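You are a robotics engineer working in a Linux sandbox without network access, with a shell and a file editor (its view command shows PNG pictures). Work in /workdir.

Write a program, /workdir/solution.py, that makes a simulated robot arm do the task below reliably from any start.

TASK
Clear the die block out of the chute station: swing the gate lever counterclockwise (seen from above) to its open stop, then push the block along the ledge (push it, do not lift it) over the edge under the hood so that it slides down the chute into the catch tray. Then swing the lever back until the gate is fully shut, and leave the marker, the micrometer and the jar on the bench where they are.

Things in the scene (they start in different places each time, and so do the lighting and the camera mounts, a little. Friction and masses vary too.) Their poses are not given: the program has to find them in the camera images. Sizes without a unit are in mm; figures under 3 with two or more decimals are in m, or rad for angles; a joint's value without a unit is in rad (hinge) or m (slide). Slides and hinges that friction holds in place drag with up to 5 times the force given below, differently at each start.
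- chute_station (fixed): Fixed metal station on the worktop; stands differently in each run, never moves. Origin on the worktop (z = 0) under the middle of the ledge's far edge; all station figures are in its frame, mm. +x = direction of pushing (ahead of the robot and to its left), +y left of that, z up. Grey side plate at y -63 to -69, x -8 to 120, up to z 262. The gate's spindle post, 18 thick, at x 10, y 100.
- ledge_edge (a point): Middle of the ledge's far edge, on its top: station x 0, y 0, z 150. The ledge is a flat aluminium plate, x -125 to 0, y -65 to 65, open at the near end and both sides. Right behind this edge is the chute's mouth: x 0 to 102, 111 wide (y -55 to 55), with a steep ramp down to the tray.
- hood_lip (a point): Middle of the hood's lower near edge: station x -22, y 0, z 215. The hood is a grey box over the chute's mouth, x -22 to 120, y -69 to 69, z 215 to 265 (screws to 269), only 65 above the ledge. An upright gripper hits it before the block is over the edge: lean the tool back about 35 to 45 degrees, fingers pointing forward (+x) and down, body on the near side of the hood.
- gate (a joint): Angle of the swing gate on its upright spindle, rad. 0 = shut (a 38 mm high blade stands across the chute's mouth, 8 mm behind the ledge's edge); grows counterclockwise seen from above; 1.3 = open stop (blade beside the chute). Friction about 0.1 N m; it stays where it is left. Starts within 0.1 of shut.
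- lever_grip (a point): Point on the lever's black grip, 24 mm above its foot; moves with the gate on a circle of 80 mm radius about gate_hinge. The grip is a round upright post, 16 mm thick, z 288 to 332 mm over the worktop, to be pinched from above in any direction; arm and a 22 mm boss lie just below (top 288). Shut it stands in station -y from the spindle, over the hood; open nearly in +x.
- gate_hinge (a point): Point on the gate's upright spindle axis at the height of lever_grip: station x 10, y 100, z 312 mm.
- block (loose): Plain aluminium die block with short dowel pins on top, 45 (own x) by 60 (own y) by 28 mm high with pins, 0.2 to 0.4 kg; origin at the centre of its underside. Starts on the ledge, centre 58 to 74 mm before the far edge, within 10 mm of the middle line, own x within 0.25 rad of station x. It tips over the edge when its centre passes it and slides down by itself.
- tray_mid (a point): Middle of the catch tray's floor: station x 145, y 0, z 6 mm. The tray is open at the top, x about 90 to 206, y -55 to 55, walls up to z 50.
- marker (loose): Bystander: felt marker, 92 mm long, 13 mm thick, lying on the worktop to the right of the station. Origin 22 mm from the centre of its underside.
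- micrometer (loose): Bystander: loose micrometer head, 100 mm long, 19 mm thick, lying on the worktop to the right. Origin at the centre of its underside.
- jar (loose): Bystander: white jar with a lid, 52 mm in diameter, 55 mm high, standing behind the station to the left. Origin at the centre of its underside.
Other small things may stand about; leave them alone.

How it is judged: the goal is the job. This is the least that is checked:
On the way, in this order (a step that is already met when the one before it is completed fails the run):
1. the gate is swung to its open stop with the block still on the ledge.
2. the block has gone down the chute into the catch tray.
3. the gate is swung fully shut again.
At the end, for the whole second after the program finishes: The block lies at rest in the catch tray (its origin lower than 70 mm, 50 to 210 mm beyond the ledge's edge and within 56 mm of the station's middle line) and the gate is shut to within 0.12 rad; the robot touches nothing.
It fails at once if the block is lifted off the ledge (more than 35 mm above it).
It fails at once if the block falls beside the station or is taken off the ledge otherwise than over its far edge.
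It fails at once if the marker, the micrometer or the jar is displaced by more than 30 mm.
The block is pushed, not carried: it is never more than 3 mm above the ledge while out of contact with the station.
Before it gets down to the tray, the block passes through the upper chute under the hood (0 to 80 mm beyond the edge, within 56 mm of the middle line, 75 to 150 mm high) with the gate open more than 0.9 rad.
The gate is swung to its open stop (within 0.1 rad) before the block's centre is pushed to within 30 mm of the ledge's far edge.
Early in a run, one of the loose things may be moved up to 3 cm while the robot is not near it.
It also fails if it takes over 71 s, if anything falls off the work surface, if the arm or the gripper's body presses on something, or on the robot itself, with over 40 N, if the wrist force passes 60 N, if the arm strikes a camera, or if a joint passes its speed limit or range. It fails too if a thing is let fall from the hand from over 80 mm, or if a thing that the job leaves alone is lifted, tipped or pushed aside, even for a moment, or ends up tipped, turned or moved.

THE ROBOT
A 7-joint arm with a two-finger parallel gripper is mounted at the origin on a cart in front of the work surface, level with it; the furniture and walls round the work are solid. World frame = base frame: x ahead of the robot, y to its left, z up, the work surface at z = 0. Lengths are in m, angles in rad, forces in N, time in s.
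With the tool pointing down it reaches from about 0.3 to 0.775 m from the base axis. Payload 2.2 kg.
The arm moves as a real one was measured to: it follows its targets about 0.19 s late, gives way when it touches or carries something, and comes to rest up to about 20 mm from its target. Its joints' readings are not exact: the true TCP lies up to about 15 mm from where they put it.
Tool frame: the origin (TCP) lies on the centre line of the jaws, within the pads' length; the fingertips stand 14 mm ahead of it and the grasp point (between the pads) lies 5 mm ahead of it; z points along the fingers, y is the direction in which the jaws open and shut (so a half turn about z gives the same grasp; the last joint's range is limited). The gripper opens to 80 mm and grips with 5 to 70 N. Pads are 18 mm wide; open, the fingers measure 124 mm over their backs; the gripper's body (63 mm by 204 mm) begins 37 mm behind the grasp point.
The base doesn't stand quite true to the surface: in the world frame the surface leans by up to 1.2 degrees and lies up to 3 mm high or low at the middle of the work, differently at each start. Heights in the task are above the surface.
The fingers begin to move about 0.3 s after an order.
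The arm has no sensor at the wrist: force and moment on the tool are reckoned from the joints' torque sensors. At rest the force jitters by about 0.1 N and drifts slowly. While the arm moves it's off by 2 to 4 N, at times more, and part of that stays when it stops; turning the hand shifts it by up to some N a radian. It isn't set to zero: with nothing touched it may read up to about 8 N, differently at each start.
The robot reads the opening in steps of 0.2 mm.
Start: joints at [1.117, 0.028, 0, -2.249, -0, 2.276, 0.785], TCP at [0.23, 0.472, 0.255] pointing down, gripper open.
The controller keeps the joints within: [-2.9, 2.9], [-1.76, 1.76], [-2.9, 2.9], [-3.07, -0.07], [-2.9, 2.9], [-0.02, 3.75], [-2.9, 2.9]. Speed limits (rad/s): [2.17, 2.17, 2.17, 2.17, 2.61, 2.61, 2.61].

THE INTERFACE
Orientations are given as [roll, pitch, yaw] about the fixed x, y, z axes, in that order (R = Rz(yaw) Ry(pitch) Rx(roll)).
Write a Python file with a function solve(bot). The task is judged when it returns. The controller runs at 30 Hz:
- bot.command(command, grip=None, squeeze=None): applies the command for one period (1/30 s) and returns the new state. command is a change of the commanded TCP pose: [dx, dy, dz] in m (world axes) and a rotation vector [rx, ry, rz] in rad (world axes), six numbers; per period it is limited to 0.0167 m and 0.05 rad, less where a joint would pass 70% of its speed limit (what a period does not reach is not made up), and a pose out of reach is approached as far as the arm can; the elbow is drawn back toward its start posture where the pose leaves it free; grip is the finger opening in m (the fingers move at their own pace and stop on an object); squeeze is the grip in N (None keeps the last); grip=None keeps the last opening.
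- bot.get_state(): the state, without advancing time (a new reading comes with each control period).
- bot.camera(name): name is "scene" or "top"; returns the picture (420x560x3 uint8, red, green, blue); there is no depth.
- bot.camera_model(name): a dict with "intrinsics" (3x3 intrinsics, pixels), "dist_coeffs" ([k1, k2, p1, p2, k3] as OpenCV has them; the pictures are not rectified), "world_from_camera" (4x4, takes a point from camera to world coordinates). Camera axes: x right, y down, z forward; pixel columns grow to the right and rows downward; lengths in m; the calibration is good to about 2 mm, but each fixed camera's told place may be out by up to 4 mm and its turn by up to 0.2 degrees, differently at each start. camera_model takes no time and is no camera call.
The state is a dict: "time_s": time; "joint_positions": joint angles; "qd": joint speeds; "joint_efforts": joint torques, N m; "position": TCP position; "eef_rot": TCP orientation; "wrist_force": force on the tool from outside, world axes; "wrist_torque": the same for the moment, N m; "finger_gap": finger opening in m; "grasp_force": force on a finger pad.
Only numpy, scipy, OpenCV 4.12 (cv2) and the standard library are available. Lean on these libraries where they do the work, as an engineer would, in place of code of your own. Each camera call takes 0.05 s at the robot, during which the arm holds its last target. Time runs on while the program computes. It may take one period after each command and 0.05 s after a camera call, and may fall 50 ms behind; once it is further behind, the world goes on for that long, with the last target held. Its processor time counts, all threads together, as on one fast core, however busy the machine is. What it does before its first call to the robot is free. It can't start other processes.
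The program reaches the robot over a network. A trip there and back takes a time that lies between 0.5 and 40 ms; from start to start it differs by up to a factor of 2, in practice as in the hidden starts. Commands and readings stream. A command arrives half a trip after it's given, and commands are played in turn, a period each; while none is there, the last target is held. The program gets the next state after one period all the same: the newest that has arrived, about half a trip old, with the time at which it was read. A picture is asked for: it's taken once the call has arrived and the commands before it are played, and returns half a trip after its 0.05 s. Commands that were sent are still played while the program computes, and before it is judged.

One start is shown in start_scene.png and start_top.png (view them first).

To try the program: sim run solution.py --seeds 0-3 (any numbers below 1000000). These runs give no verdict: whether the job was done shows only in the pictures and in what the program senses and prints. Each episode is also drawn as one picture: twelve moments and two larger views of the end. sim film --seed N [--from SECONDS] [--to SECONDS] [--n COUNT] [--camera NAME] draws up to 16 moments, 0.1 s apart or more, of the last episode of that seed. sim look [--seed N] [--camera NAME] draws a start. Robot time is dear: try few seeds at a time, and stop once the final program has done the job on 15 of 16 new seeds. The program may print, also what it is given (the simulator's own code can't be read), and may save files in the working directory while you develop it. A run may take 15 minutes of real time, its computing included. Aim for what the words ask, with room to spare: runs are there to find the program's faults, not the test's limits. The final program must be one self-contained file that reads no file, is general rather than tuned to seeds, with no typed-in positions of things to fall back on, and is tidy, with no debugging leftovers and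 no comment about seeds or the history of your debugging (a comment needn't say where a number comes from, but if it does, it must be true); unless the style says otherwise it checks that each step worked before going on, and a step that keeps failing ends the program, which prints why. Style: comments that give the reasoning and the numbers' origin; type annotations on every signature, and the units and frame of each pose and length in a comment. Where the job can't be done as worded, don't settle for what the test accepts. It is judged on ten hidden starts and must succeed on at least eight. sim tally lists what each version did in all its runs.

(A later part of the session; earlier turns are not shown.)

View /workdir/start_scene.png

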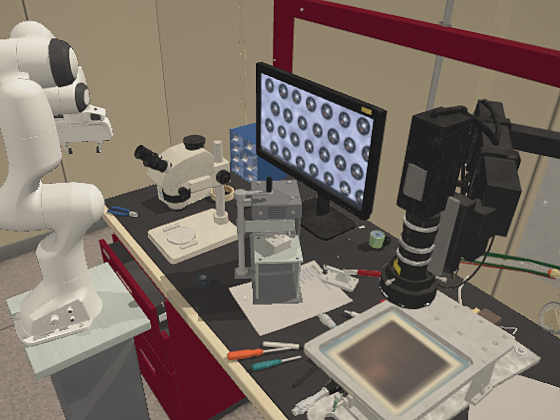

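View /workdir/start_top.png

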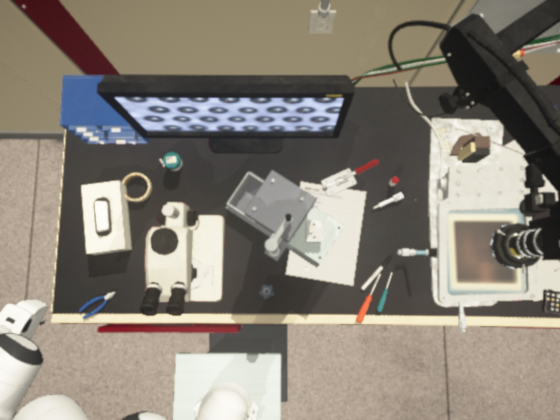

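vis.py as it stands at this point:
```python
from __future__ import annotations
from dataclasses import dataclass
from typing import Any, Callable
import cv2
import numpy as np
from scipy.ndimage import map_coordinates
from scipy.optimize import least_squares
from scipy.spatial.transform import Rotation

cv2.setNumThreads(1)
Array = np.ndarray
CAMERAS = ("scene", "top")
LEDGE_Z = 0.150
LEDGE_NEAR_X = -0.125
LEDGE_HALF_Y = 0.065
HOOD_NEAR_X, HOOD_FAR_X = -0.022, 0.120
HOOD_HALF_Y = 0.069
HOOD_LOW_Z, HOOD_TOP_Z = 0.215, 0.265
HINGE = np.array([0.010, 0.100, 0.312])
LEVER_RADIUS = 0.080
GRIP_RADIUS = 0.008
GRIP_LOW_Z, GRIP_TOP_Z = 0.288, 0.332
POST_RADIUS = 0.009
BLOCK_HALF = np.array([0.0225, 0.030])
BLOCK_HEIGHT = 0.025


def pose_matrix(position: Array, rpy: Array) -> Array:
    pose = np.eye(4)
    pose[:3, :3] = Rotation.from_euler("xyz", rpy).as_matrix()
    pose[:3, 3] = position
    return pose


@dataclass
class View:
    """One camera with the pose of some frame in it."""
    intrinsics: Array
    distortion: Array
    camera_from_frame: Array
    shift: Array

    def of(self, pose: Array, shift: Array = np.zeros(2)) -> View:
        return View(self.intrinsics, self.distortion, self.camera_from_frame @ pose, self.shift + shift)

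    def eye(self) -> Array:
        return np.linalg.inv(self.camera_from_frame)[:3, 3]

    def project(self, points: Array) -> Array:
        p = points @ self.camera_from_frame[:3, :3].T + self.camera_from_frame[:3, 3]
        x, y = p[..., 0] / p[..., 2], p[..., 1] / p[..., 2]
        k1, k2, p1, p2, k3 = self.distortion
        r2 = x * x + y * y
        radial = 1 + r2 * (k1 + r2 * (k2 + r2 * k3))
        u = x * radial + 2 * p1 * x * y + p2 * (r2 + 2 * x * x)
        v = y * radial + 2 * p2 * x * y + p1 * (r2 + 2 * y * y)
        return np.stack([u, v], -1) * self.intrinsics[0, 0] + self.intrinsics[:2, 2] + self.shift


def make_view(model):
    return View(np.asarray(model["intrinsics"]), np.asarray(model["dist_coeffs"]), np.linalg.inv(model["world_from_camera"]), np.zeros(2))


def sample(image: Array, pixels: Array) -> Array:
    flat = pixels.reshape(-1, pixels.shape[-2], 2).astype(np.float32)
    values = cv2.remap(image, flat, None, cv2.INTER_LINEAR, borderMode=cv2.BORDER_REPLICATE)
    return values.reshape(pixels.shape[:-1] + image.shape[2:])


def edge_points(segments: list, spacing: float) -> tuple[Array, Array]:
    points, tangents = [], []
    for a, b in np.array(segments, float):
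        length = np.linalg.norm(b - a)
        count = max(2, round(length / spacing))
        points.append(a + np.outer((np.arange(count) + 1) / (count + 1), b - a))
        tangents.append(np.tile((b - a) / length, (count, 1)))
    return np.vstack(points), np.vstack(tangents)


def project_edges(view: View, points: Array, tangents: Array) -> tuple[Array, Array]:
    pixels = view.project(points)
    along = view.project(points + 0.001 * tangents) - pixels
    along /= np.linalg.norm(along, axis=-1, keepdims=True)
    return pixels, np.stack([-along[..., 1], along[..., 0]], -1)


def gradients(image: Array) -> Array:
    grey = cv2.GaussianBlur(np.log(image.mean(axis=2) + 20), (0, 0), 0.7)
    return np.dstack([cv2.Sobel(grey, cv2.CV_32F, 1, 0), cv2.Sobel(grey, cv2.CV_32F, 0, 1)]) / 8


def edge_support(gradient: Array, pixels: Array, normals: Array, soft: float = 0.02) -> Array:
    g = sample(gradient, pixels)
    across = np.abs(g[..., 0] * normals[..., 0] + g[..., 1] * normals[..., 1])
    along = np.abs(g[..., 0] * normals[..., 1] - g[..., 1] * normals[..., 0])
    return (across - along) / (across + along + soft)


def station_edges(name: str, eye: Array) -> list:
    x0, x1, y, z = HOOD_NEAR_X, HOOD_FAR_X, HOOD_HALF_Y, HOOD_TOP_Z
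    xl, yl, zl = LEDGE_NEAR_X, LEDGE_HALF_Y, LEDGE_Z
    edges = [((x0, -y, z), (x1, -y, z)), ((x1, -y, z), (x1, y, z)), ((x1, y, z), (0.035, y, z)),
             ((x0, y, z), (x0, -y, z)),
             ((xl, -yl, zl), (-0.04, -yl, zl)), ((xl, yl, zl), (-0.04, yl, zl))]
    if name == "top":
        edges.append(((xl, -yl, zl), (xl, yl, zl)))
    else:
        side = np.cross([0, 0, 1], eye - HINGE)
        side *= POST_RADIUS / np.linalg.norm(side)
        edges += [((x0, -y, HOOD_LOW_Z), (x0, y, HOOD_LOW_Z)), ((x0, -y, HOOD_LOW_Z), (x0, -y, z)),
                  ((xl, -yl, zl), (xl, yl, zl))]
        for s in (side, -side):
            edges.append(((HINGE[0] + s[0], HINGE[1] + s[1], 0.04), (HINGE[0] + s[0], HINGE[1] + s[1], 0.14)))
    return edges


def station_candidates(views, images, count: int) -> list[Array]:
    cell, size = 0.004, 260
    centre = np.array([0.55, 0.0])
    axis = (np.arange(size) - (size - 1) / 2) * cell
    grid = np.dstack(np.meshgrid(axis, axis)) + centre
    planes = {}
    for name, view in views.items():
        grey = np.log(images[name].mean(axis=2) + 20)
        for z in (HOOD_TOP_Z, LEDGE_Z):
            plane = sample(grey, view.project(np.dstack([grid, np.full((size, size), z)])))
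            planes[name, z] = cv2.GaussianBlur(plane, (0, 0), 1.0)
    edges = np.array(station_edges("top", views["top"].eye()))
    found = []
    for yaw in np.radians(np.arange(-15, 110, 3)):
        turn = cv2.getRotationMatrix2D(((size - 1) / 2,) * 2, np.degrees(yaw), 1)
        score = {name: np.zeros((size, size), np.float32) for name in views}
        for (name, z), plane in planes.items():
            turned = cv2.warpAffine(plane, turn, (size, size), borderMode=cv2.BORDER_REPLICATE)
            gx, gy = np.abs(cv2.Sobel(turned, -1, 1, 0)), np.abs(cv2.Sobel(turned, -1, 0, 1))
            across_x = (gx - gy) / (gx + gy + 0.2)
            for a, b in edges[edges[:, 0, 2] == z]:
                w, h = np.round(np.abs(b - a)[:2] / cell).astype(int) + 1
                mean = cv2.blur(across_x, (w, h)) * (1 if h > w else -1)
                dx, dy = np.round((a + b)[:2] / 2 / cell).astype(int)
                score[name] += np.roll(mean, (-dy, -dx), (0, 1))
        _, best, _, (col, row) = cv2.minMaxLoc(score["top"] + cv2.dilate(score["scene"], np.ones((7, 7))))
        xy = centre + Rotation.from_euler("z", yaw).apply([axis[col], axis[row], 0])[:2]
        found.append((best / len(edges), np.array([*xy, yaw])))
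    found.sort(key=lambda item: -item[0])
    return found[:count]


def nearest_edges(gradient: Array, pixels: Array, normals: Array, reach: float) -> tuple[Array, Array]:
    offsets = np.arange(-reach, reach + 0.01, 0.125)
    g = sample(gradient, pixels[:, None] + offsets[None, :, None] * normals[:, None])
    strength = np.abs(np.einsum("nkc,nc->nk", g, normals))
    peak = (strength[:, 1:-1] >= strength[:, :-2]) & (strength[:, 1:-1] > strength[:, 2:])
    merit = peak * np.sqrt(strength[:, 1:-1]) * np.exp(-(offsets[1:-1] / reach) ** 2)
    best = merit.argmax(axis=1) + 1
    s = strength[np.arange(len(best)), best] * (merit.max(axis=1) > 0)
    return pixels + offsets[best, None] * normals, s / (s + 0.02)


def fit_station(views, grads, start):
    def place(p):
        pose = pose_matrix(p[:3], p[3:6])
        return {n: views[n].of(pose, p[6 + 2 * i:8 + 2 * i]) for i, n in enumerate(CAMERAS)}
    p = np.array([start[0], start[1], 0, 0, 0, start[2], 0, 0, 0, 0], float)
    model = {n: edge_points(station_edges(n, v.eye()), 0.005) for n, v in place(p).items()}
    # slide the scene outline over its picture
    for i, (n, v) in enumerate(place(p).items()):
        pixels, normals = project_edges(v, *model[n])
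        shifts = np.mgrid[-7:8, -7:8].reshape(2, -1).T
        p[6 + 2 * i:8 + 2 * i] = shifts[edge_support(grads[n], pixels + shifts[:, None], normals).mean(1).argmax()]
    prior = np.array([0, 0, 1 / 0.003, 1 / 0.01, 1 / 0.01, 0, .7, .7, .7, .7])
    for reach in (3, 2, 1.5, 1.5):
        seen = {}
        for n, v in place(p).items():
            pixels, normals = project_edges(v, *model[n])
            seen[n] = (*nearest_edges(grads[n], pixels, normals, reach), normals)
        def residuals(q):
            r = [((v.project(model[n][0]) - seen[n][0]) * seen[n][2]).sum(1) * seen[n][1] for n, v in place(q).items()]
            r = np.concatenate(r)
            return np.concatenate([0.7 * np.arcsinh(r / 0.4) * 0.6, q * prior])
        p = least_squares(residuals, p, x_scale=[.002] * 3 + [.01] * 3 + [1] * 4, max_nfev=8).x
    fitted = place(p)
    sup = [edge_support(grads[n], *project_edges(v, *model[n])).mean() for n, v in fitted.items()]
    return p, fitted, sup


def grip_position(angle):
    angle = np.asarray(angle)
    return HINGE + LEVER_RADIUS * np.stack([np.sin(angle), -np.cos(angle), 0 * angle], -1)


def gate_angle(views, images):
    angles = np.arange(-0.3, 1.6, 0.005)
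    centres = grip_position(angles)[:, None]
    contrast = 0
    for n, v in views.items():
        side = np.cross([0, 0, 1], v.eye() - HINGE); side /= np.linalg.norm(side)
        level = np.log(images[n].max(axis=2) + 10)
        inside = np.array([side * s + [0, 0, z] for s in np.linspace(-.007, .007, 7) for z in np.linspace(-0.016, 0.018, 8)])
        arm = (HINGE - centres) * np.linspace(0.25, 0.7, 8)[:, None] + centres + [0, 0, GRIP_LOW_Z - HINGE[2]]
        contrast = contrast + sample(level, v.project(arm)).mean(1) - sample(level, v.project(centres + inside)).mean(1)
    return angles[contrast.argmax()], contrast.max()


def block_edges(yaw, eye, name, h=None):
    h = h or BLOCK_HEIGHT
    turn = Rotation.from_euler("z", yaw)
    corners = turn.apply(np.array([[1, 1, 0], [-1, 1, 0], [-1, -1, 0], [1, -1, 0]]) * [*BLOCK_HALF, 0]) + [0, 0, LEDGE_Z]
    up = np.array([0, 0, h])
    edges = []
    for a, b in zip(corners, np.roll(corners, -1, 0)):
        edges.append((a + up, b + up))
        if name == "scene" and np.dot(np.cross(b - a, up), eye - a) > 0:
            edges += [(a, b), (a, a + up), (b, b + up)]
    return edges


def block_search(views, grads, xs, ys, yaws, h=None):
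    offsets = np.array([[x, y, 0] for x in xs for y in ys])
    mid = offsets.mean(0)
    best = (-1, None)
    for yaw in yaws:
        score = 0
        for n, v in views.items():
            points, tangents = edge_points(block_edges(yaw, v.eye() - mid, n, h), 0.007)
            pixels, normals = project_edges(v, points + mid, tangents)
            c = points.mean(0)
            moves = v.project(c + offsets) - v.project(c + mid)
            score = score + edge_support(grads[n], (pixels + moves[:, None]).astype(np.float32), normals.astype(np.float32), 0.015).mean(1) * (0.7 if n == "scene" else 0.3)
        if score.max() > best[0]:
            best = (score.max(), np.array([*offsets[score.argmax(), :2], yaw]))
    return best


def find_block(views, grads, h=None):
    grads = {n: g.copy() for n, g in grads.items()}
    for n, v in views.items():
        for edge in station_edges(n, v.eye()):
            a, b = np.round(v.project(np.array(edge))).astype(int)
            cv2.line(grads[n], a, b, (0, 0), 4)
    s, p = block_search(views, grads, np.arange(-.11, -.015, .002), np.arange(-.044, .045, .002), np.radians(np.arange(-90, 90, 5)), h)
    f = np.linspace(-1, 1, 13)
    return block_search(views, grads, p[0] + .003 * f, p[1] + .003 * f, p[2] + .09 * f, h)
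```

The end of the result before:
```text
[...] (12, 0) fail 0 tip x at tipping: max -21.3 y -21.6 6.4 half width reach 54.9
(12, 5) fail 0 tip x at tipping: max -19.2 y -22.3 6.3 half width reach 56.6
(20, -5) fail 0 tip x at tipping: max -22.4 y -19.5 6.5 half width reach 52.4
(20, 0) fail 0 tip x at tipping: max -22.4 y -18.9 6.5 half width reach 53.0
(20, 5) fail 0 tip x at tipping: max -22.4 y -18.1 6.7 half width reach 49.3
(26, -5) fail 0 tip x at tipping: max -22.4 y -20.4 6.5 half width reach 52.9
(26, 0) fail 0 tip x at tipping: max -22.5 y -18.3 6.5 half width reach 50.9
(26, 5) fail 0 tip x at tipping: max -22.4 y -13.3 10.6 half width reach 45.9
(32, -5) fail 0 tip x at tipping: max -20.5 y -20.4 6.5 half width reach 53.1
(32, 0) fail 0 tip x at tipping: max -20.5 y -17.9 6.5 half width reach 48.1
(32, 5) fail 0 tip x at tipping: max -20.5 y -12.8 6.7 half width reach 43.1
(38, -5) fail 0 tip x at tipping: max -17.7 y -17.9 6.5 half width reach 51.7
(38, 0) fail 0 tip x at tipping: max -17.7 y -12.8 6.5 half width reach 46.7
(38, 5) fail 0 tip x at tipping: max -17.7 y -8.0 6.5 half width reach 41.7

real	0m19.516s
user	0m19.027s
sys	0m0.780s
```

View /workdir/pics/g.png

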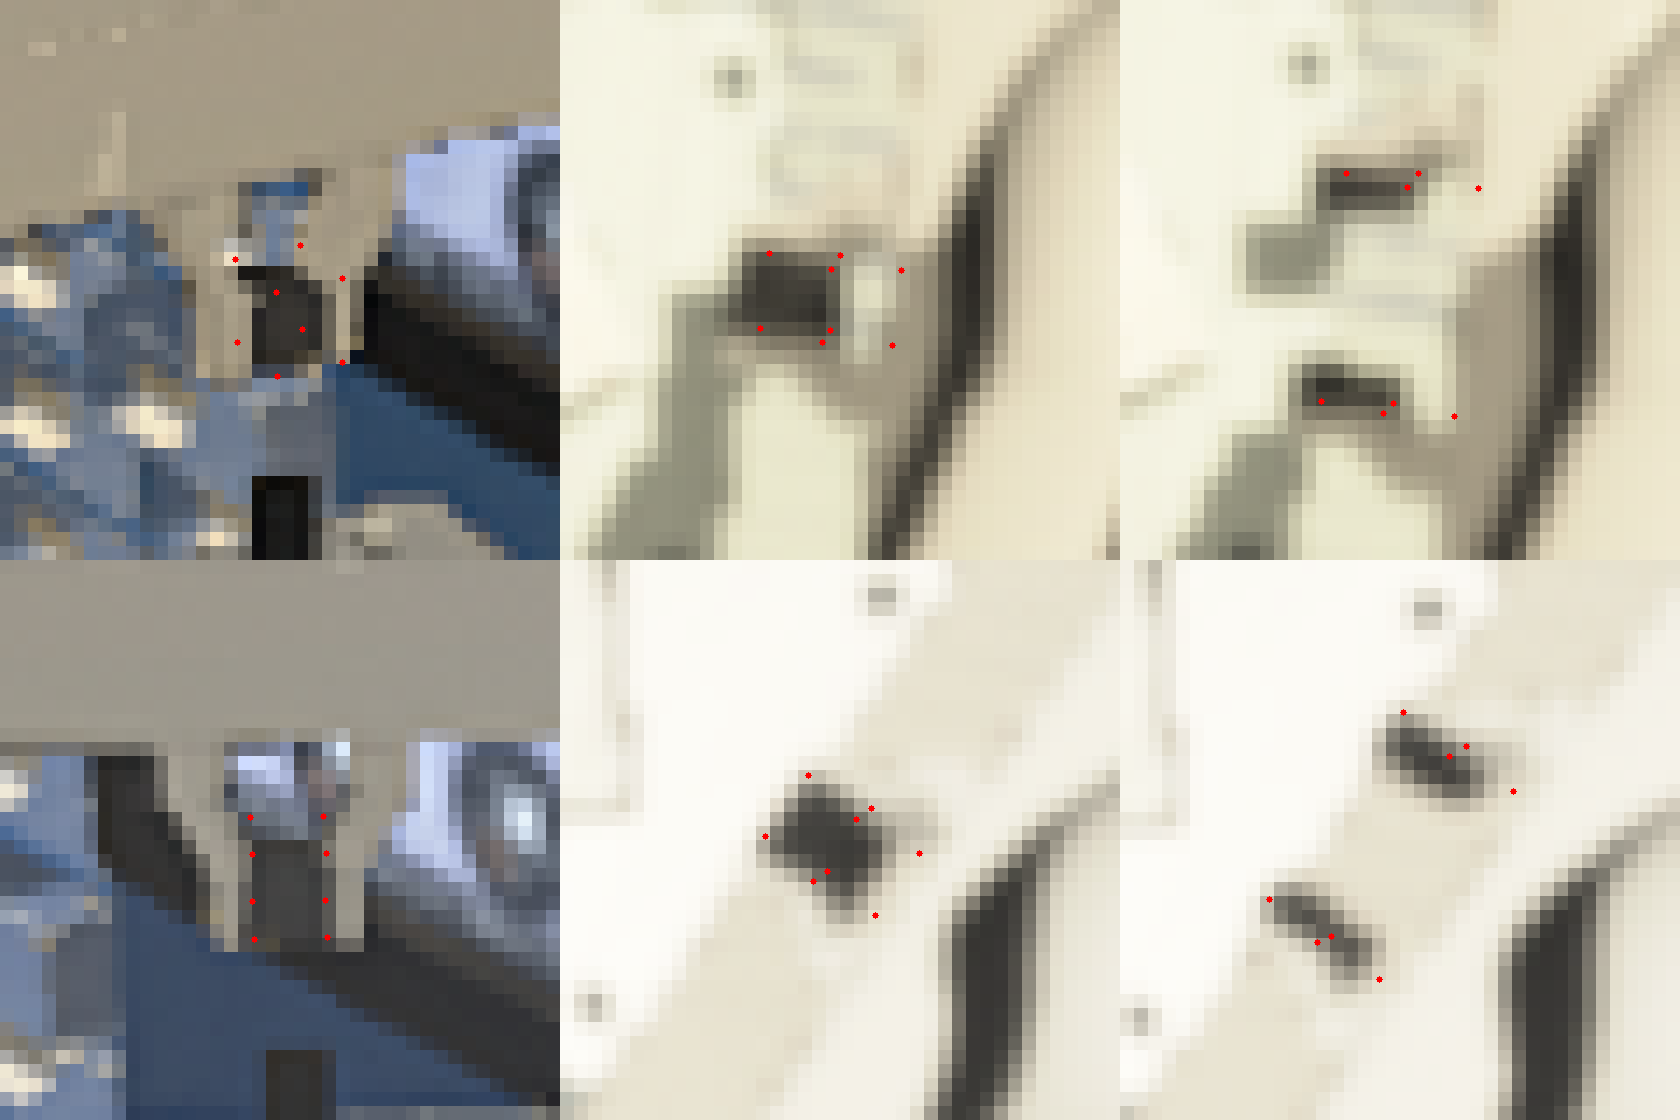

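```bash
cd /workdir; cat > solution.py <<'E'
"""Clear the die block out of the chute station.

1. Fit the station's outline to both camera pictures.
2. Pinch the lever's grip and swing the gate to its open stop.
3. Push the block over the edge with the tool leaning back under the hood.
4. Swing the gate shut and move clear.

The joint readings misplace the hand by up to 15 mm, differently in each posture, so the hand is
located against the station itself before it is used: by sight when upright, by touch and sight
when leaning.

Lengths are in m, angles in rad, forces in N and times in s. Positions and orientations are in the
station frame (origin on the worktop under the middle of the ledge's far edge, +x the direction of
pushing, z up) unless a comment names another frame. Pixels are (column, row).
"""
from collections import deque
from typing import Any, Callable, NamedTuple

import cv2
import numpy as np
from scipy.optimize import least_squares
from scipy.spatial.transform import Rotation

cv2.setNumThreads(1)  # The time of all threads counts, so more of them gain nothing.

Array = np.ndarray
Path = Callable[[float], tuple[Array, Rotation]]  # Progress 0..1 -> TCP position and orientation.

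# The station, from the task's figures (m, station frame).
LEDGE_Z, LEDGE_NEAR_X, LEDGE_HALF_Y = 0.150, -0.125, 0.065
HOOD_NEAR_X, HOOD_FAR_X, HOOD_HALF_Y = -0.022, 0.120, 0.069
HOOD_LOW_Z, HOOD_TOP_Z = 0.215, 0.265
HINGE = np.array([0.010, 0.100, 0.312])
POST_RADIUS, LEVER_RADIUS = 0.009, 0.080
GRIP_RADIUS, GRIP_FOOT_Z = 0.008, 0.288
GATE_SHUT, GATE_OPEN = 0.0, 1.3  # rad
BLOCK_HALF = np.array([0.0225, 0.030])  # m, along the block's own x and y
BLOCK_HEIGHT = 0.025  # m without the pins, as fitted to the pictures

# The gripper, from the task's figures (m, tool frame).
TIP_Z, PAD_HALF_WIDTH = 0.014, 0.009
BODY_Z, BODY_HALF_THICKNESS = -0.032, 0.0315

# Lever work. With the TCP at PINCH_Z the fingertips are 14 mm above the lever's boss and the
# gripper's body is 16 mm above the grip's top; at HOVER_Z the fingertips clear the grip by 29 mm.
PINCH_Z, HOVER_Z = 0.316, 0.375
PINCH_OPENING, PINCH_FORCE = 0.070, 30.0  # m, N

# Pushing. The task's steepest suggested lean reaches farthest under the hood. Half-open fingers
# touch the block on both sides of its centre, so it cannot slip off even when met corner first.
LEAN = np.radians(45)
PUSH_OPENING = 0.032
FINGER_THICKNESS = 0.012  # m at the tip, as seen in the pictures
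LEDGE_CLEARANCE, HOOD_CLEARANCE = 0.006, 0.005  # m, under the fingertips and ahead of the body

RATE = 30  # Hz
LAG_PERIODS = 7  # The arm's 0.19 s lag plus the network trip.
ATTEMPTS = 2
CAMERAS = ("scene", "top")
UP = np.array([0.0, 0.0, 1.0])


class StepFailed(Exception):
    """A step did not work; the message says why."""


# ---------------------------------------------------------------------------------------------
# Geometry

def pose_matrix(position: Array, rpy: Array) -> Array:
    """4x4 pose from a position (m) and roll, pitch, yaw (rad), in the frame they are given in."""
    pose = np.eye(4)
    pose[:3, :3] = Rotation.from_euler("xyz", rpy).as_matrix()
    pose[:3, 3] = position
    return pose


def tool_rotation(yaw: float = 0.0, lean: float = 0.0) -> Rotation:
    """Fingers down, jaws along y; then turned by `yaw` and leaned to point toward +x (rad)."""
    return Rotation.from_euler("y", -lean) * Rotation.from_euler("xyz", [np.pi, 0.0, yaw])


def grip_position(angle: float | Array) -> Array:
    """Position (m) of the lever's grip at one or many gate angles (rad)."""
    angle = np.asarray(angle)
    return HINGE + LEVER_RADIUS * np.stack([np.sin(angle), -np.cos(angle), 0 * angle], -1)


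def block_corners(pose: Array) -> Array:
    """Counterclockwise corners (m) of the block's underside for a pose (x m, y m, yaw rad)."""
    own = np.array([[1, 1, 0], [-1, 1, 0], [-1, -1, 0], [1, -1, 0]]) * [*BLOCK_HALF, 0]
    return Rotation.from_euler("z", pose[2]).apply(own) + [pose[0], pose[1], LEDGE_Z]


# ---------------------------------------------------------------------------------------------
# Pictures

class View(NamedTuple):
    """A camera that projects points given in some frame (at first the world's)."""
    intrinsics: Array  # 3x3, pixels
    distortion: Array  # k1, k2, p1, p2, k3
    camera_from_frame: Array  # 4x4, m
    shift: Array  # Pixels; takes up the error in the camera's told pose.

    def of(self, pose: Array, shift: Array) -> "View":
        """The same camera for points in the frame that has the 4x4 `pose` in the present one."""
        return View(self.intrinsics, self.distortion, self.camera_from_frame @ pose, shift)

    def eye(self) -> Array:
        """The camera's position (m) in the frame."""
        return np.linalg.inv(self.camera_from_frame)[:3, 3]

    def project(self, points: Array) -> Array:
        """Pixels of points (..., 3; m in the frame)."""
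        in_camera = points.reshape(-1, 3) @ self.camera_from_frame[:3, :3].T
        pixels, _ = cv2.projectPoints(in_camera, np.zeros(3), self.camera_from_frame[:3, 3],
                                      self.intrinsics, self.distortion)
        return pixels.reshape(points.shape[:-1] + (2,)) + self.shift


def world_view(bot: Any, name: str) -> View:
    """The named camera for points in the world frame."""
    model = bot.camera_model(name)
    return View(np.asarray(model["intrinsics"]), np.asarray(model["dist_coeffs"]),
                np.linalg.inv(model["world_from_camera"]), np.zeros(2))


def take_picture(bot: Any, name: str) -> Array:
    """Log brightness, in which a contrast is the same in light and in shadow."""
    return np.log(bot.camera(name).astype(np.float32).mean(axis=2) + 20)


def take_pictures(bot: Any) -> dict[str, Array]:
    return {name: take_picture(bot, name) for name in CAMERAS}


def sample(image: Array, pixels: Array) -> Array:
    """Interpolated image values at pixels (..., n, 2)."""
    table = pixels.reshape(-1, pixels.shape[-2], 2).astype(np.float32)
    values = cv2.remap(image, table, None, cv2.INTER_LINEAR, borderMode=cv2.BORDER_REPLICATE)
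    return values.reshape(pixels.shape[:-1] + image.shape[2:])


def gradient_of(picture: Array) -> Array:
    """Change per pixel along columns and rows."""
    smooth = cv2.GaussianBlur(picture, (0, 0), 0.7)
    return np.dstack([cv2.Sobel(smooth, -1, 1, 0), cv2.Sobel(smooth, -1, 0, 1)]) / 8


def edge_points(edges: Array, spacing: float) -> tuple[Array, Array]:
    """Points about `spacing` (m) apart on edges (n, 2, 3; m), with their unit tangents."""
    points, tangents = [], []
    for start, end in edges:
        length = np.linalg.norm(end - start)
        count = max(2, round(length / spacing))
        points.append(np.linspace(start, end, count + 2)[1:-1])
        tangents.append(np.tile((end - start) / length, (count, 1)))
    return np.vstack(points), np.vstack(tangents)


def project_edges(view: View, points: Array, tangents: Array) -> tuple[Array, Array]:
    """Pixels of edge points (m, in the view's frame) and the edges' unit normals in the picture."""
    pixels = view.project(points)
    along = view.project(points + 0.001 * tangents) - pixels
    along /= np.linalg.norm(along, axis=1, keepdims=True)
    return pixels, along[:, ::-1] * [-1, 1]


def edge_support(gradient: Array, pixels: Array, normals: Array) -> Array:
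    """How well an outline lies on edges that run its way: about 0 by chance, at most 1.

    The measure saturates, so that a faint true edge counts nearly as much as a hard shadow.
    """
    g, n = sample(gradient, pixels), normals.astype(np.float32)
    across = np.abs(g[..., 0] * n[:, 0] + g[..., 1] * n[:, 1])
    along = np.abs(g[..., 0] * n[:, 1] - g[..., 1] * n[:, 0])
    return ((across - along) / (across + along + 0.015)).mean(axis=-1)


def nearest_edges(gradient: Array, pixels: Array, normals: Array,
                  reach: float) -> tuple[Array, Array]:
    """The picture's edge within `reach` pixels along each normal, and a weight 0..1 for it."""
    offsets = np.arange(-reach, reach + 0.01, 0.125)
    g = sample(gradient, pixels[:, None] + offsets[:, None] * normals[:, None])
    profile = np.abs(np.einsum("nkc,nc->nk", g, normals))
    inner, offsets = profile[:, 1:-1], offsets[1:-1]
    peaks = inner * ((inner >= profile[:, :-2]) & (inner > profile[:, 2:]))
    best = (np.sqrt(peaks) * np.exp(-(offsets / reach) ** 2)).argmax(axis=1)
    strength = peaks[np.arange(len(best)), best]
    return pixels + offsets[best, None] * normals, strength / (strength + 0.02)


def sideways(view: View, point: Array) -> Array:
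    """The level unit vector across the camera's line of sight to `point` (m, view's frame)."""
    side = np.cross(UP, view.eye() - point)
    return side / np.linalg.norm(side)


# ---------------------------------------------------------------------------------------------
# Finding the station, the lever, the block and the fingers

def level_edges() -> Array:
    """Outlines (m) of the hood's top and of the ledge, less what the lever and the hood hide."""
    x0, x1, y, z = HOOD_NEAR_X, HOOD_FAR_X, HOOD_HALF_Y, HOOD_TOP_Z
    hood = [(x0, y, z), (x0, -y, z), (x1, -y, z), (x1, y, z), (0.035, y, z)]
    x0, y, z = LEDGE_NEAR_X, LEDGE_HALF_Y, LEDGE_Z
    ledge = [(-0.04, y, z), (x0, y, z), (x0, -y, z), (-0.04, -y, z)]
    return np.array([*zip(hood, hood[1:]), *zip(ledge, ledge[1:])])


def station_edges(name: str, view: View) -> Array:
    """The station's edges (m) seen by a camera; "scene" also sees the hood's front and the post."""
    if name == "top":
        return level_edges()
    corner = np.array([HOOD_NEAR_X, -HOOD_HALF_Y, HOOD_LOW_Z])
    edges = [(corner, corner * [1, -1, 1]), (corner, [*corner[:2], HOOD_TOP_Z])]
    for side in (POST_RADIUS, -POST_RADIUS):
        flank = (HINGE + side * sideways(view, HINGE))[:2]
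        edges.append(([*flank, 0.04], [*flank, 0.14]))
    return np.vstack([level_edges(), edges])


def search_station(views: dict[str, View], pictures: dict[str, Array]) -> Array:
    """Rough station pose (x m, y m, yaw rad; world frame), searched over the arm's workspace.

    The pictures are mapped onto the planes of the hood's top and the ledge. Turned to a trial yaw,
    the outlines there run along rows and columns, so box filters score all positions at once.
    """
    cell, size = 0.004, 260  # m per cell; a square of about 1 m ...
    centre = np.array([0.55, 0.0])  # ... around the middle of the arm's reach (m, world frame).
    axis = (np.arange(size) - (size - 1) / 2) * cell
    grid = np.dstack(np.meshgrid(axis, axis)) + centre
    planes = {}
    for name in CAMERAS:
        for z in (HOOD_TOP_Z, LEDGE_Z):
            pixels = views[name].project(np.dstack([grid, np.full((size, size), z)]))
            planes[name, z] = cv2.GaussianBlur(sample(pictures[name], pixels), (0, 0), 1.0)

    edges, found = level_edges(), []
    for degrees in range(-15, 110, 3):  # +x points ahead of the robot and to its left.
        turn = cv2.getRotationMatrix2D(((size - 1) / 2,) * 2, degrees, 1)
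        score = {name: np.zeros((size, size), np.float32) for name in CAMERAS}
        for (name, z), plane in planes.items():
            turned = cv2.warpAffine(plane, turn, (size, size), borderMode=cv2.BORDER_REPLICATE)
            gx, gy = np.abs(cv2.Sobel(turned, -1, 1, 0)), np.abs(cv2.Sobel(turned, -1, 0, 1))
            along_y = (gx - gy) / (gx + gy + 0.2)
            for start, end in edges[edges[:, 0, 2] == z]:
                width, height = np.round(np.abs(end - start)[:2] / cell).astype(int) + 1
                dx, dy = np.round((start + end)[:2] / 2 / cell).astype(int)
                support = cv2.blur(along_y, (width, height)) * (1 if height > width else -1)
                score[name] += np.roll(support, (-dy, -dx), (0, 1))
        # Errors in height and calibration displace the slanting view by up to three cells.
        total = score["top"] + cv2.dilate(score["scene"], np.ones((7, 7)))
        _, best, _, (column, row) = cv2.minMaxLoc(total)
        yaw = np.radians(degrees)
        offset = Rotation.from_euler("z", yaw).apply([axis[column], axis[row], 0])
        found.append((best, *(centre + offset[:2]), yaw))
    return np.array(max(found)[1:])


def find_station(bot: Any) -> tuple[Array, dict[str, View]]:
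    """The station's pose (4x4, m, world frame) and both cameras for points in its frame."""
    world = {name: world_view(bot, name) for name in CAMERAS}
    pictures = take_pictures(bot)
    gradients = {name: gradient_of(pictures[name]) for name in CAMERAS}

    # Unknowns: position, roll, pitch, yaw, and a shift of each picture. The weights hold height,
    # tilt and shifts to the tolerances that the task gives for the surface and the cameras.
    x, y, yaw = search_station(world, pictures)
    fit = np.array([x, y, 0, 0, 0, yaw, 0, 0, 0, 0])
    prior = np.array([0, 0, 1 / 0.003, 1 / 0.01, 1 / 0.01, 0, 0.7, 0.7, 0.7, 0.7])

    def placed(guess: Array) -> dict[str, View]:
        pose = pose_matrix(guess[:3], guess[3:6])
        return {name: world[name].of(pose, shift)
                for name, shift in zip(CAMERAS, guess[6:].reshape(2, 2))}

    def residuals(guess: Array, matches: dict[str, tuple[Array, Array, Array]]) -> Array:
        misses = []
        for name, view in placed(guess).items():
            seen, weights, normals = matches[name]
            misses.append(((view.project(outline[name][0]) - seen) * normals).sum(1) * weights)
        # arcsinh keeps edges matched to clutter (over 0.4 pixels off) from pulling the fit.
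        return np.concatenate([0.4 * np.arcsinh(np.concatenate(misses) / 0.4), guess * prior])

    outline, slides = {}, []
    trials = np.mgrid[-7:8, -7:8].reshape(2, -1).T
    for name, view in placed(fit).items():
        outline[name] = edge_points(station_edges(name, view), 0.005)
        pixels, normals = project_edges(view, *outline[name])
        support = edge_support(gradients[name], pixels + trials[:, None], normals)
        slides.extend(trials[support.argmax()])
    fit[6:] = slides

    for reach in (3.0, 2.0, 1.5, 1.5):
        matches = {}
        for name, view in placed(fit).items():
            pixels, normals = project_edges(view, *outline[name])
            matches[name] = (*nearest_edges(gradients[name], pixels, normals, reach), normals)
        fit = least_squares(residuals, fit, x_scale=[0.002] * 3 + [0.01] * 3 + [1] * 4,
                            max_nfev=8, args=(matches,)).x

    views = placed(fit)
    support = min(edge_support(gradients[name], *project_edges(views[name], *outline[name]))
                  for name in CAMERAS)
    if support < 0.25:
        raise StepFailed(f"the station was not found (edge support {support:.2f})")
    print(f"station at x {fit[0]:.3f} m, y {fit[1]:.3f} m, yaw {fit[5]:.2f} rad "
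          f"(edge support {support:.2f})")
    return pose_matrix(fit[:3], fit[3:6]), views


def see_gate(views: dict[str, View], pictures: dict[str, Array]) -> float:
    """The gate's angle (rad): where a black grip stands at the end of the bright lever arm."""
    angles = np.arange(GATE_SHUT - 0.3, GATE_OPEN + 0.3, 0.005)
    grips = grip_position(angles)[:, None]
    arms = grips + (HINGE - grips) * np.linspace(0.25, 0.7, 8)[:, None]
    arms[..., 2] = GRIP_FOOT_Z
    contrast = np.zeros(len(angles))
    for name, picture in pictures.items():
        view = views[name]
        side = sideways(view, HINGE)
        face = np.array([side * across + UP * up for across in np.linspace(-0.007, 0.007, 5)
                         for up in np.linspace(-0.016, 0.018, 6)])
        contrast += sample(picture, view.project(arms)).mean(axis=1)
        contrast -= sample(picture, view.project(grips + face)).mean(axis=1)
    if contrast.max() < 0.5 * len(pictures):
        raise StepFailed("the lever was not found in the pictures")
    return float(angles[contrast.argmax()])


def block_edges(pose: Array, eye: Array, with_sides: bool) -> Array:
    """The block's top outline (m) and, if asked, the sides that face a camera at `eye` (m)."""
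    corners, up = block_corners(pose), BLOCK_HEIGHT * UP
    edges = []
    for start, end in zip(corners, np.roll(corners, -1, axis=0)):
        edges.append((start + up, end + up))
        if with_sides and np.cross(end - start, UP) @ (eye - start) > 0:
            edges += [(start, end), (start, start + up), (end, end + up)]
    return np.array(edges)


def see_block(views: dict[str, View], pictures: dict[str, Array]) -> tuple[Array, float]:
    """The likeliest block pose on the ledge (x m, y m, yaw rad) and its edge support.

    All yaws are tried, as the block stands turned farther than the task's 0.25 rad. From above it
    hardly differs from the ledge, so the view of its sides counts for more.
    """
    gradients = {name: gradient_of(pictures[name]) for name in CAMERAS}
    for name, view in views.items():  # The station's own edges must not pass for the block's.
        for start, end in np.round(view.project(station_edges(name, view))).astype(int):
            cv2.line(gradients[name], start, end, (0, 0), 4)

    def search(xs: Array, ys: Array, yaws: Array) -> tuple[Array, float]:
        places = np.array([[x, y, LEDGE_Z + BLOCK_HEIGHT / 2] for x in xs for y in ys])
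        middle = places.mean(axis=0)
        score = np.zeros((len(yaws), len(places)))
        for name, weight in (("scene", 0.7), ("top", 0.3)):
            view = views[name]
            moves = view.project(places) - view.project(middle)  # Nearly a pure shift in pixels.
            for row, yaw in zip(score, yaws):
                edges = block_edges(np.array([*middle[:2], yaw]), view.eye(), name == "scene")
                pixels, normals = project_edges(view, *edge_points(edges, 0.007))
                row += weight * edge_support(gradients[name], pixels + moves[:, None], normals)
        turn, place = np.unravel_index(score.argmax(), score.shape)
        return np.array([*places[place, :2], yaws[turn]]), float(score.max())

    rough, _ = search(np.arange(-0.110, -0.005, 0.002), np.arange(-0.044, 0.045, 0.002),
                      np.radians(np.arange(-90, 90, 5)))
    span = np.linspace(-1, 1, 13)
    return search(rough[0] + 0.003 * span, rough[1] + 0.003 * span, rough[2] + 0.09 * span)


def see_pads(view: View, picture: Array, position: Array, rotation: Rotation,
             directions: Array) -> Array:
    """How far (m) the shut fingers are from the TCP pose given, along two unit `directions`.

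    The shut pads are a black patch 14 mm wide between white fingers, with brighter ground beyond
    their tips. The search covers the 15 mm of reading error and the cameras' error.
    """
    facing = np.sign(rotation.inv().apply(view.eye() - position)[0])

    def patch(ys: Array, zs: Array) -> Array:  # m, tool frame
        points = [[facing * PAD_HALF_WIDTH, y, z] for y in ys for z in zs]
        return view.project(position + rotation.apply(points))

    across, along = np.linspace(-0.006, 0.006, 7), np.linspace(-0.001, TIP_Z - 0.001, 7)
    rim = np.array([0.008, 0.0095, 0.011])
    regions = [patch(across, along), patch(rim, along), patch(-rim, along),
               patch(across, TIP_Z + np.array([0.001, 0.0025, 0.004]))]
    offsets = np.mgrid[-0.024:0.0241:0.0005, -0.024:0.0241:0.0005].reshape(2, -1).T @ directions
    moves = (view.project(position + offsets) - view.project(position))[:, None]
    pads, left, right, beyond = (sample(picture, r + moves).mean(axis=1) for r in regions)
    contrast = (left + right + beyond) / 3 - pads
    best = contrast.argmax()
    if contrast[best] < 0.25:
        raise StepFailed(f"the finger pads were not found (contrast {contrast[best]:.2f})")
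    print(f"pads seen {np.round(1000 * offsets[best], 1)} mm from where expected "
          f"(contrast {contrast[best]:.2f})")
    return offsets[best]


# ---------------------------------------------------------------------------------------------
# Moving

class Arm:
    """Moves the TCP in the station frame, making up for reading error and joint friction."""

    def __init__(self, bot: Any, station: Array) -> None:
        """`station` is the station's 4x4 pose (m) in the world frame."""
        self.bot = bot
        self.origin, self.axes = station[:3, 3], Rotation.from_matrix(station[:3, :3])
        self.state = bot.get_state()
        self.bias = np.zeros(3)  # m, true position minus the position read
        self.trim = np.zeros(3)  # m, added to the target to overcome the joints' friction
        self.target, self.target_rotation = self.position(), self.rotation()
        self.sent = self.target  # m, the controller's target in terms of the readings
        self.recent = deque([self.target], maxlen=LAG_PERIODS)

    def position(self) -> Array:
        """The TCP's position (m), corrected by the bias."""
        return self.axes.inv().apply(self.state["position"] - self.origin) + self.bias

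    def rotation(self) -> Rotation:
        return self.axes.inv() * Rotation.from_euler("xyz", self.state["eef_rot"])

    def force(self) -> Array:
        """Force on the tool (N). It has an offset, so only its changes mean anything."""
        return self.axes.inv().apply(self.state["wrist_force"])

    def set_bias(self, bias: Array) -> None:
        """Adopt a new bias (m) without moving the arm."""
        self.target = self.target + bias - self.bias
        self.recent = deque([self.target], maxlen=LAG_PERIODS)
        self.bias = bias

    def step(self, position: Array, rotation: Rotation, trim_axes: Array = np.zeros(3),
             grip: float | None = None) -> None:
        """Aim at a pose (m) for one period, integrating the error on the axes marked with 1."""
        error = self.recent[0] - self.position()
        self.trim = np.clip(self.trim + 0.08 * trim_axes * error, -0.015, 0.015)
        send = position - self.bias + self.trim
        turn = (rotation * self.target_rotation.inv()).as_rotvec()
        change = np.concatenate([self.axes.apply(send - self.sent), self.axes.apply(turn)])
        self.state = self.bot.command(change, grip=grip, squeeze=PINCH_FORCE)
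        self.sent, self.target, self.target_rotation = send, position, rotation
        self.recent.append(position)

    def set_fingers(self, opening: float) -> None:
        """Order a finger opening (m); the fingers get there during the moves that follow."""
        self.step(self.target, self.target_rotation, grip=opening)

    def wait(self, seconds: float) -> None:
        for _ in range(round(seconds * RATE)):
            self.step(self.target, self.target_rotation)

    def wait_for_gap(self, gap: float) -> bool:
        """Hold until the fingers are within 3 mm of `gap` (m) and still; False after 2 s."""
        gaps = deque(maxlen=4)
        for _ in range(2 * RATE):
            gaps.append(self.state["finger_gap"])
            if len(gaps) == gaps.maxlen and np.ptp(gaps) < 0.0005 and abs(gaps[-1] - gap) < 0.003:
                return True
            self.wait(1 / RATE)
        return False

    def move(self, position: Array, rotation: Rotation | None = None, speed: float = 0.25,
             force_limit: float = 20.0) -> None:
        """Move through free space in a straight line (m) at a mean `speed` (m/s) at most."""
        start, first = self.target, self.target_rotation
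        turn = np.zeros(3) if rotation is None else (rotation * first.inv()).as_rotvec()
        # At a mean 0.9 rad/s the peak stays below the controller's 0.05 rad per period.
        seconds = max(np.linalg.norm(position - start) / speed, np.linalg.norm(turn) / 0.9, 0.4)
        count, unloaded = int(np.ceil(seconds * RATE)), self.force()
        for u in np.arange(1, count + 1) / count:
            eased = u * u * (3 - 2 * u)
            self.step(start + eased * (position - start), Rotation.from_rotvec(eased * turn) * first)
            if np.linalg.norm(self.force() - unloaded) > force_limit:
                self.relax()
                raise StepFailed("the hand met something on its way")

    def settle(self, tolerance: float = 0.0015) -> None:
        """Trim the target until the TCP rests within `tolerance` (m) of it, for 1.5 s at most."""
        self.wait(LAG_PERIODS / RATE)
        for _ in range(round(1.5 * RATE)):
            if np.linalg.norm(self.target - self.position()) < tolerance:
                return
            self.step(self.target, self.target_rotation, np.ones(3))
        if np.linalg.norm(self.target - self.position()) > 0.008:
            raise StepFailed("the arm does not reach its target")

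    def relax(self) -> None:
        """Bring the target back to where the hand is, which takes the load off a contact."""
        start, end = self.target, self.position()
        for u in np.linspace(0, 1, 7)[1:]:
            self.step(start + u * (end - start), self.target_rotation)


# ---------------------------------------------------------------------------------------------
# The job

class Job:
    """The steps of the task, each with its check."""

    def __init__(self, bot: Any) -> None:
        self.bot = bot
        station, self.views = find_station(bot)
        self.gate = see_gate(self.views, take_pictures(bot))  # rad, as last seen or felt
        self.arm = Arm(bot, station)
        self.upright_bias = np.zeros(3)  # m, Arm.bias with the fingers pointing down

    def locate_pads(self, camera: str, directions: Array) -> None:
        """Correct the arm's bias along two unit `directions` from a picture of the shut pads."""
        arm = self.arm
        if not arm.wait_for_gap(0.0):
            raise StepFailed("the fingers do not shut")
        picture = take_picture(self.bot, camera)
        arm.wait(1 / RATE)
        offset = see_pads(self.views[camera], picture, arm.position(), arm.rotation(), directions)
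        arm.set_bias(arm.bias + offset)

    def approach(self) -> None:
        """Come over the station and locate the upright hand across the scene camera's sight."""
        arm, view = self.arm, self.views["scene"]
        # Seen from the camera, the pads are to stand before a plain part of the hood's top, well
        # beside the black grip, and the fingertips are to stay above the grip.
        ground = np.array([0.055, -0.035, HOOD_TOP_Z])
        sight = (view.eye() - ground) / np.linalg.norm(view.eye() - ground)
        spot = ground + sight * (0.355 - HOOD_TOP_Z) / sight[2]
        side = sideways(view, ground)
        facing = tool_rotation(np.arctan2(-sight[1], -sight[0]))

        travel_z = 0.46  # m, over the microscope that stands between the start and the station
        arm.set_fingers(0.0)
        arm.move(np.array([*arm.target[:2], travel_z]))
        arm.move(np.array([*spot[:2], travel_z]), facing, speed=0.3)
        arm.move(spot + (TIP_Z / 2) * UP, speed=0.15)
        arm.wait(0.4)
        self.locate_pads("scene", np.array([side, np.cross(sight, side)]))
        self.upright_bias = arm.bias

    def pinch_pose(self, angle: float, z: float) -> tuple[Array, Rotation]:
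        """TCP pose at height `z` (m) on the grip at a gate angle (rad), jaws along its travel."""
        return np.array([*grip_position(angle)[:2], z]), tool_rotation(angle - np.pi / 2)

    def hand_angle(self) -> float:
        """The gate angle (rad) at which the grip would be under the TCP."""
        x, y, _ = self.arm.position() - HINGE
        return float(np.arctan2(x, -y))

    def hover(self) -> None:
        """From free space above the hood's height, go over the grip with open fingers."""
        arm = self.arm
        arm.set_bias(self.upright_bias)
        arm.set_fingers(PINCH_OPENING)
        if arm.target[2] < HOVER_Z - 0.02:
            arm.move(np.array([*arm.target[:2], HOVER_Z]))
        arm.move(*self.pinch_pose(self.gate, HOVER_Z), speed=0.2)

    def pinch(self) -> None:
        """From the hover pose, take hold of the grip."""
        arm = self.arm
        if not arm.wait_for_gap(PINCH_OPENING):
            raise StepFailed("the fingers do not open")
        arm.move(*self.pinch_pose(self.gate, PINCH_Z), speed=0.07, force_limit=12.0)
        arm.settle()
        arm.set_fingers(0.0)
        if not arm.wait_for_gap(2 * GRIP_RADIUS):
            raise StepFailed(f"the grip was missed (gap {1000 * arm.state['finger_gap']:.1f} mm)")

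    def swing(self, stop: float) -> None:
        """Carry the pinched grip round to the stop at the angle `stop` (rad) and feel it there.

        The arm gives way by about 1 mm per N, so the target has to lead the hand against the
        gate's friction. The stop shows as a hand that stands still while the target goes on.
        """
        arm, angle = self.arm, self.gate
        sense = 1.0 if stop == GATE_OPEN else -1.0
        unloaded, speed = arm.force(), 0.0
        reached = deque(maxlen=round(0.4 * RATE))
        while True:
            reached.append(self.hand_angle())
            left = sense * (stop - reached[-1])
            stalled = len(reached) == reached.maxlen and np.ptp(reached) < 0.008
            # 0.2 rad of lead is 16 mm, or twice the greatest drag (0.5 N m over 80 mm).
            pressing = sense * (angle - reached[-1]) > 0.2
            load = np.linalg.norm(arm.force() - unloaded)
            if (stalled and pressing) or load > 25.0 or left < -0.2:
                break
            if arm.state["finger_gap"] < GRIP_RADIUS:
                raise StepFailed("the grip slipped out of the fingers")
            speed = min(speed + 1.5 / RATE, np.clip(1.5 * left, 0.2, 0.65))  # rad/s
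            angle += sense * speed / RATE
            position, _ = self.pinch_pose(angle, PINCH_Z)
            _, rotation = self.pinch_pose(np.clip(angle, GATE_SHUT, GATE_OPEN), PINCH_Z)
            arm.step(position, rotation)
        self.gate = float(np.clip(reached[-1], GATE_SHUT, GATE_OPEN))
        arm.relax()
        print(f"lever stopped with the hand at {reached[-1]:.2f} rad, under {load:.0f} N")
        if left > 0.2:
            raise StepFailed(f"the gate jams {left:.2f} rad before its stop")
        self.gate = stop

    def release(self) -> None:
        """Open the fingers and rise clear of the grip."""
        arm = self.arm
        arm.set_fingers(PINCH_OPENING)
        if not arm.wait_for_gap(PINCH_OPENING):
            raise StepFailed("the fingers do not open")
        arm.move(np.array([*arm.target[:2], HOVER_Z]), speed=0.12)

    def set_gate(self, stop: float) -> None:
        """Swing the gate to the stop at the angle `stop` (rad); ends above the grip."""
        self.hover()
        try:
            self.pinch()
            self.swing(stop)
        finally:
            self.release()

    def touch_hood(self) -> None:
        """Lean the tool and correct the height bias by touching the hood's top with the tips."""
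        arm, rotation = self.arm, tool_rotation(lean=LEAN)
        lowest = rotation.apply([-PAD_HALF_WIDTH, 0, TIP_Z])  # The fingertips' lower edge.
        spot = np.array([0.015, -0.020, HOOD_TOP_Z]) - lowest  # Clear of screws and open lever.
        arm.set_fingers(0.0)
        arm.move(np.array([*spot[:2], HOVER_Z]), rotation)
        arm.move(spot + 0.022 * UP, speed=0.12)
        arm.wait(0.3)
        unloaded, heights = arm.force(), deque(maxlen=6)
        while True:
            arm.step(arm.target - 0.025 / RATE * UP, rotation)
            heights.append(arm.position()[2])
            pressed = arm.force()[2] - unloaded[2]
            if pressed > 12.0 or (pressed > 5.0 and np.ptp(heights) < 0.0005):
                break
            if heights[-1] < spot[2] - 0.025:
                raise StepFailed("the hood was not felt")
        arm.relax()
        error = spot[2] - heights[-1]
        print(f"hood felt {-1000 * error:.1f} mm above where expected")
        arm.set_bias(arm.bias + error * UP)
        arm.move(spot + 0.025 * UP, speed=0.1)

    def lean_in(self, block: Array) -> None:
        """Bring the leaning tool over the ledge's near end and locate it there from above."""
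        arm = self.arm
        self.touch_hood()
        arm.move(np.array([-0.085, 0.0, arm.target[2]]), speed=0.15)
        arm.move(np.array([-0.105, 0.0, 0.215]), speed=0.12)  # The tips are 20 mm over the block.
        arm.wait(0.4)
        self.locate_pads("top", np.eye(3)[:2])

    def push(self, block: Array) -> None:
        """Push the block, seen at (x m, y m, yaw rad), over the edge and draw back."""
        arm, rotation = self.arm, tool_rotation(lean=LEAN)
        lowest = rotation.apply([-PAD_HALF_WIDTH, 0, TIP_Z])
        foremost = rotation.apply([PAD_HALF_WIDTH, 0, TIP_Z])
        body = rotation.apply([BODY_HALF_THICKNESS, 0, BODY_Z])
        z = LEDGE_Z + LEDGE_CLEARANCE - lowest[2]
        # The fingers go 5 mm toward the rearmost corner: the block then turns less, and drifts
        # less to the other side. They end with the body just short of the hood, which is far
        # enough for a block whose rear face is 22.5 mm behind its centre.
        corners = block_corners(block)
        rear = corners[corners[:, 0].argmin()]
        aside = 0.005 * np.sign(rear[1] - block[1])
        start = np.array([rear[0] - 0.010 - foremost[0], block[1] + aside, z])
        contact = start + [0.015, 0, 0]
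        end = np.array([HOOD_NEAR_X - HOOD_CLEARANCE - body[0], 1.5 * aside, z])
        reach = 0.35 * (end[0] - contact[0])  # Steer toward the middle line by 20 degrees at most.
        end[1] = np.clip(end[1], start[1] - reach, start[1] + reach)

        arm.set_fingers(PUSH_OPENING)
        arm.move(np.array([*start[:2], arm.target[2]]), speed=0.08)
        arm.move(start, speed=0.06, force_limit=12.0)
        arm.settle()
        unloaded = arm.force()
        while arm.position()[0] < end[0] - 0.001 and arm.target[0] < end[0] + 0.012:
            speed = 0.030 if arm.target[0] < end[0] - 0.005 else 0.012  # m/s
            x = arm.target[0] + speed / RATE
            y = np.interp(x, [contact[0], end[0]], [contact[1], end[1]])
            arm.step(np.array([x, y, z]), rotation, np.array([0.0, 1.0, 1.0]))
            if unloaded[0] - arm.force()[0] > 12.0:  # The block itself drags with under 4 N.
                break
        print(f"pushed until the fingertips were at x {1000 * (arm.position() + foremost)[0]:.0f} mm")
        arm.relax()
        arm.move(np.array([-0.100, arm.target[1], z + 0.010]), speed=0.1)

    def run(self) -> None:
        self.approach()
        self.set_gate(GATE_OPEN)
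        self.arm.wait(0.3)
        pictures = take_pictures(self.bot)
        block, support = see_block(self.views, pictures)
        print(self.arm.state["time_s"], "block", block, support, "gate", see_gate(self.views, {"scene": pictures["scene"]}))
        self.lean_in(block)
        print(self.arm.state["time_s"], "gate", see_gate(self.views, {"top": take_picture(self.bot, "top")}))
        self.push(block)
        self.arm.wait(0.3)
        take_pictures(self.bot)
        self.hover()
        self.arm.wait(0.3)
        print(self.arm.state["time_s"], "block", see_block(self.views, take_pictures(self.bot)))
        self.set_gate(GATE_SHUT)
        self.arm.move(np.array([-0.20, 0.0, 0.42]))
        self.arm.wait(0.4)
        print(self.arm.state["time_s"], "gate", see_gate(self.views, take_pictures(self.bot)))


def solve(bot: Any) -> None:
    try:
        Job(bot).run()
    except StepFailed as failure:
        print(f"stopped: {failure}")
E
cat > tail.py <<'E'

_solve=solve
def solve(bot):
    import pickle,time
    L=[];P=[];J={}
    class B:
        def __getattr__(s,k): return getattr(bot,k)
        def command(s,c,**k):
            st=bot.command(c,**k); a=J['a']; L.append((st,a.target.copy(),a.bias.copy(),a.trim.copy())); return st
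        def camera(s,n):
            im=bot.camera(n); P.append((n,im,bot.get_state(),J['a'].bias.copy() if J else None)); return im
    oi=Arm.__init__
    def init(s,b,st): J['a']=s; oi(s,b,st); J['S']=st
    Arm.__init__=init
    of=find_station;V={}
    def fs(b):
        r=of(b); V.update({k:tuple(v) for k,v in r[1].items()}); return r
    globals()['find_station']=fs
    try: _solve(B())
    finally:
        Arm.__init__=oi; globals()['find_station']=of
        fn=f'/workdir/data/r{time.time_ns()}.pkl'
        pickle.dump(dict(L=L,P=P,S=J.get('S'),V=V,m={n:bot.camera_model(n) for n in CAMERAS}),open(fn,'wb')); print(fn)
E
cat solution.py tail.py > dev.py; sim run dev.py --seeds 0-1
```

```text
seed 0: ran (16.71 s, 0.57 s of it while the program computed)
  peaks (forces smoothed over 0.04 s; joint_speed as a share of its limit): {'wrist_N': 9.22, 'joint_speed': 0.59}
  printed:
    station at x 0.559 m, y -0.177 m, yaw 0.94 rad (edge support 0.58)
    pads seen [-0.2  0.5 -0.4] mm from where expected (contrast 0.53)
    lever stopped with the hand at 1.27 rad, under 9 N
    stopped: the lever was not found in the pictures
    /workdir/data/r1799214555194821342.pkl
seed 1: ran (44.02 s, 0.76 s of it while the program computed)
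  peaks (forces smoothed over 0.04 s; joint_speed as a share of its limit): {'wrist_N': 15.62, 'joint_speed': 0.6}
  printed:
    station at x 0.552 m, y -0.111 m, yaw 1.43 rad (edge support 0.56)
    pads seen [1.8 2.4 0.9] mm from where expected (contrast 0.60)
    lever stopped with the hand at 1.28 rad, under 18 N
    14.9917 block [-0.067      -0.002       0.52359878] 0.5229786783456802 gate 1.2850000000000013
    hood felt 4.7 mm above where expected
    pads seen [ 5.5 -2.   0. ] mm from where expected (contrast 0.60)
    21.0333 gate 1.2950000000000015
    pushed until the fingertips were at x -11 mm
    31.125 block (array([-0.0205,  0.032 ,  0.06  ]), 0.1672252807766199)
    lever stopped with the hand at -0.06 rad, under 17 N
    42.5333 gate 0.0250000000000003
    /workdir/data/r1799214579292906918.pkl
seed 0 drawn, picture: /workdir/pics/film_16_0.png
seed 1 drawn, picture: /workdir/pics/film_16_1.png
2 run
```

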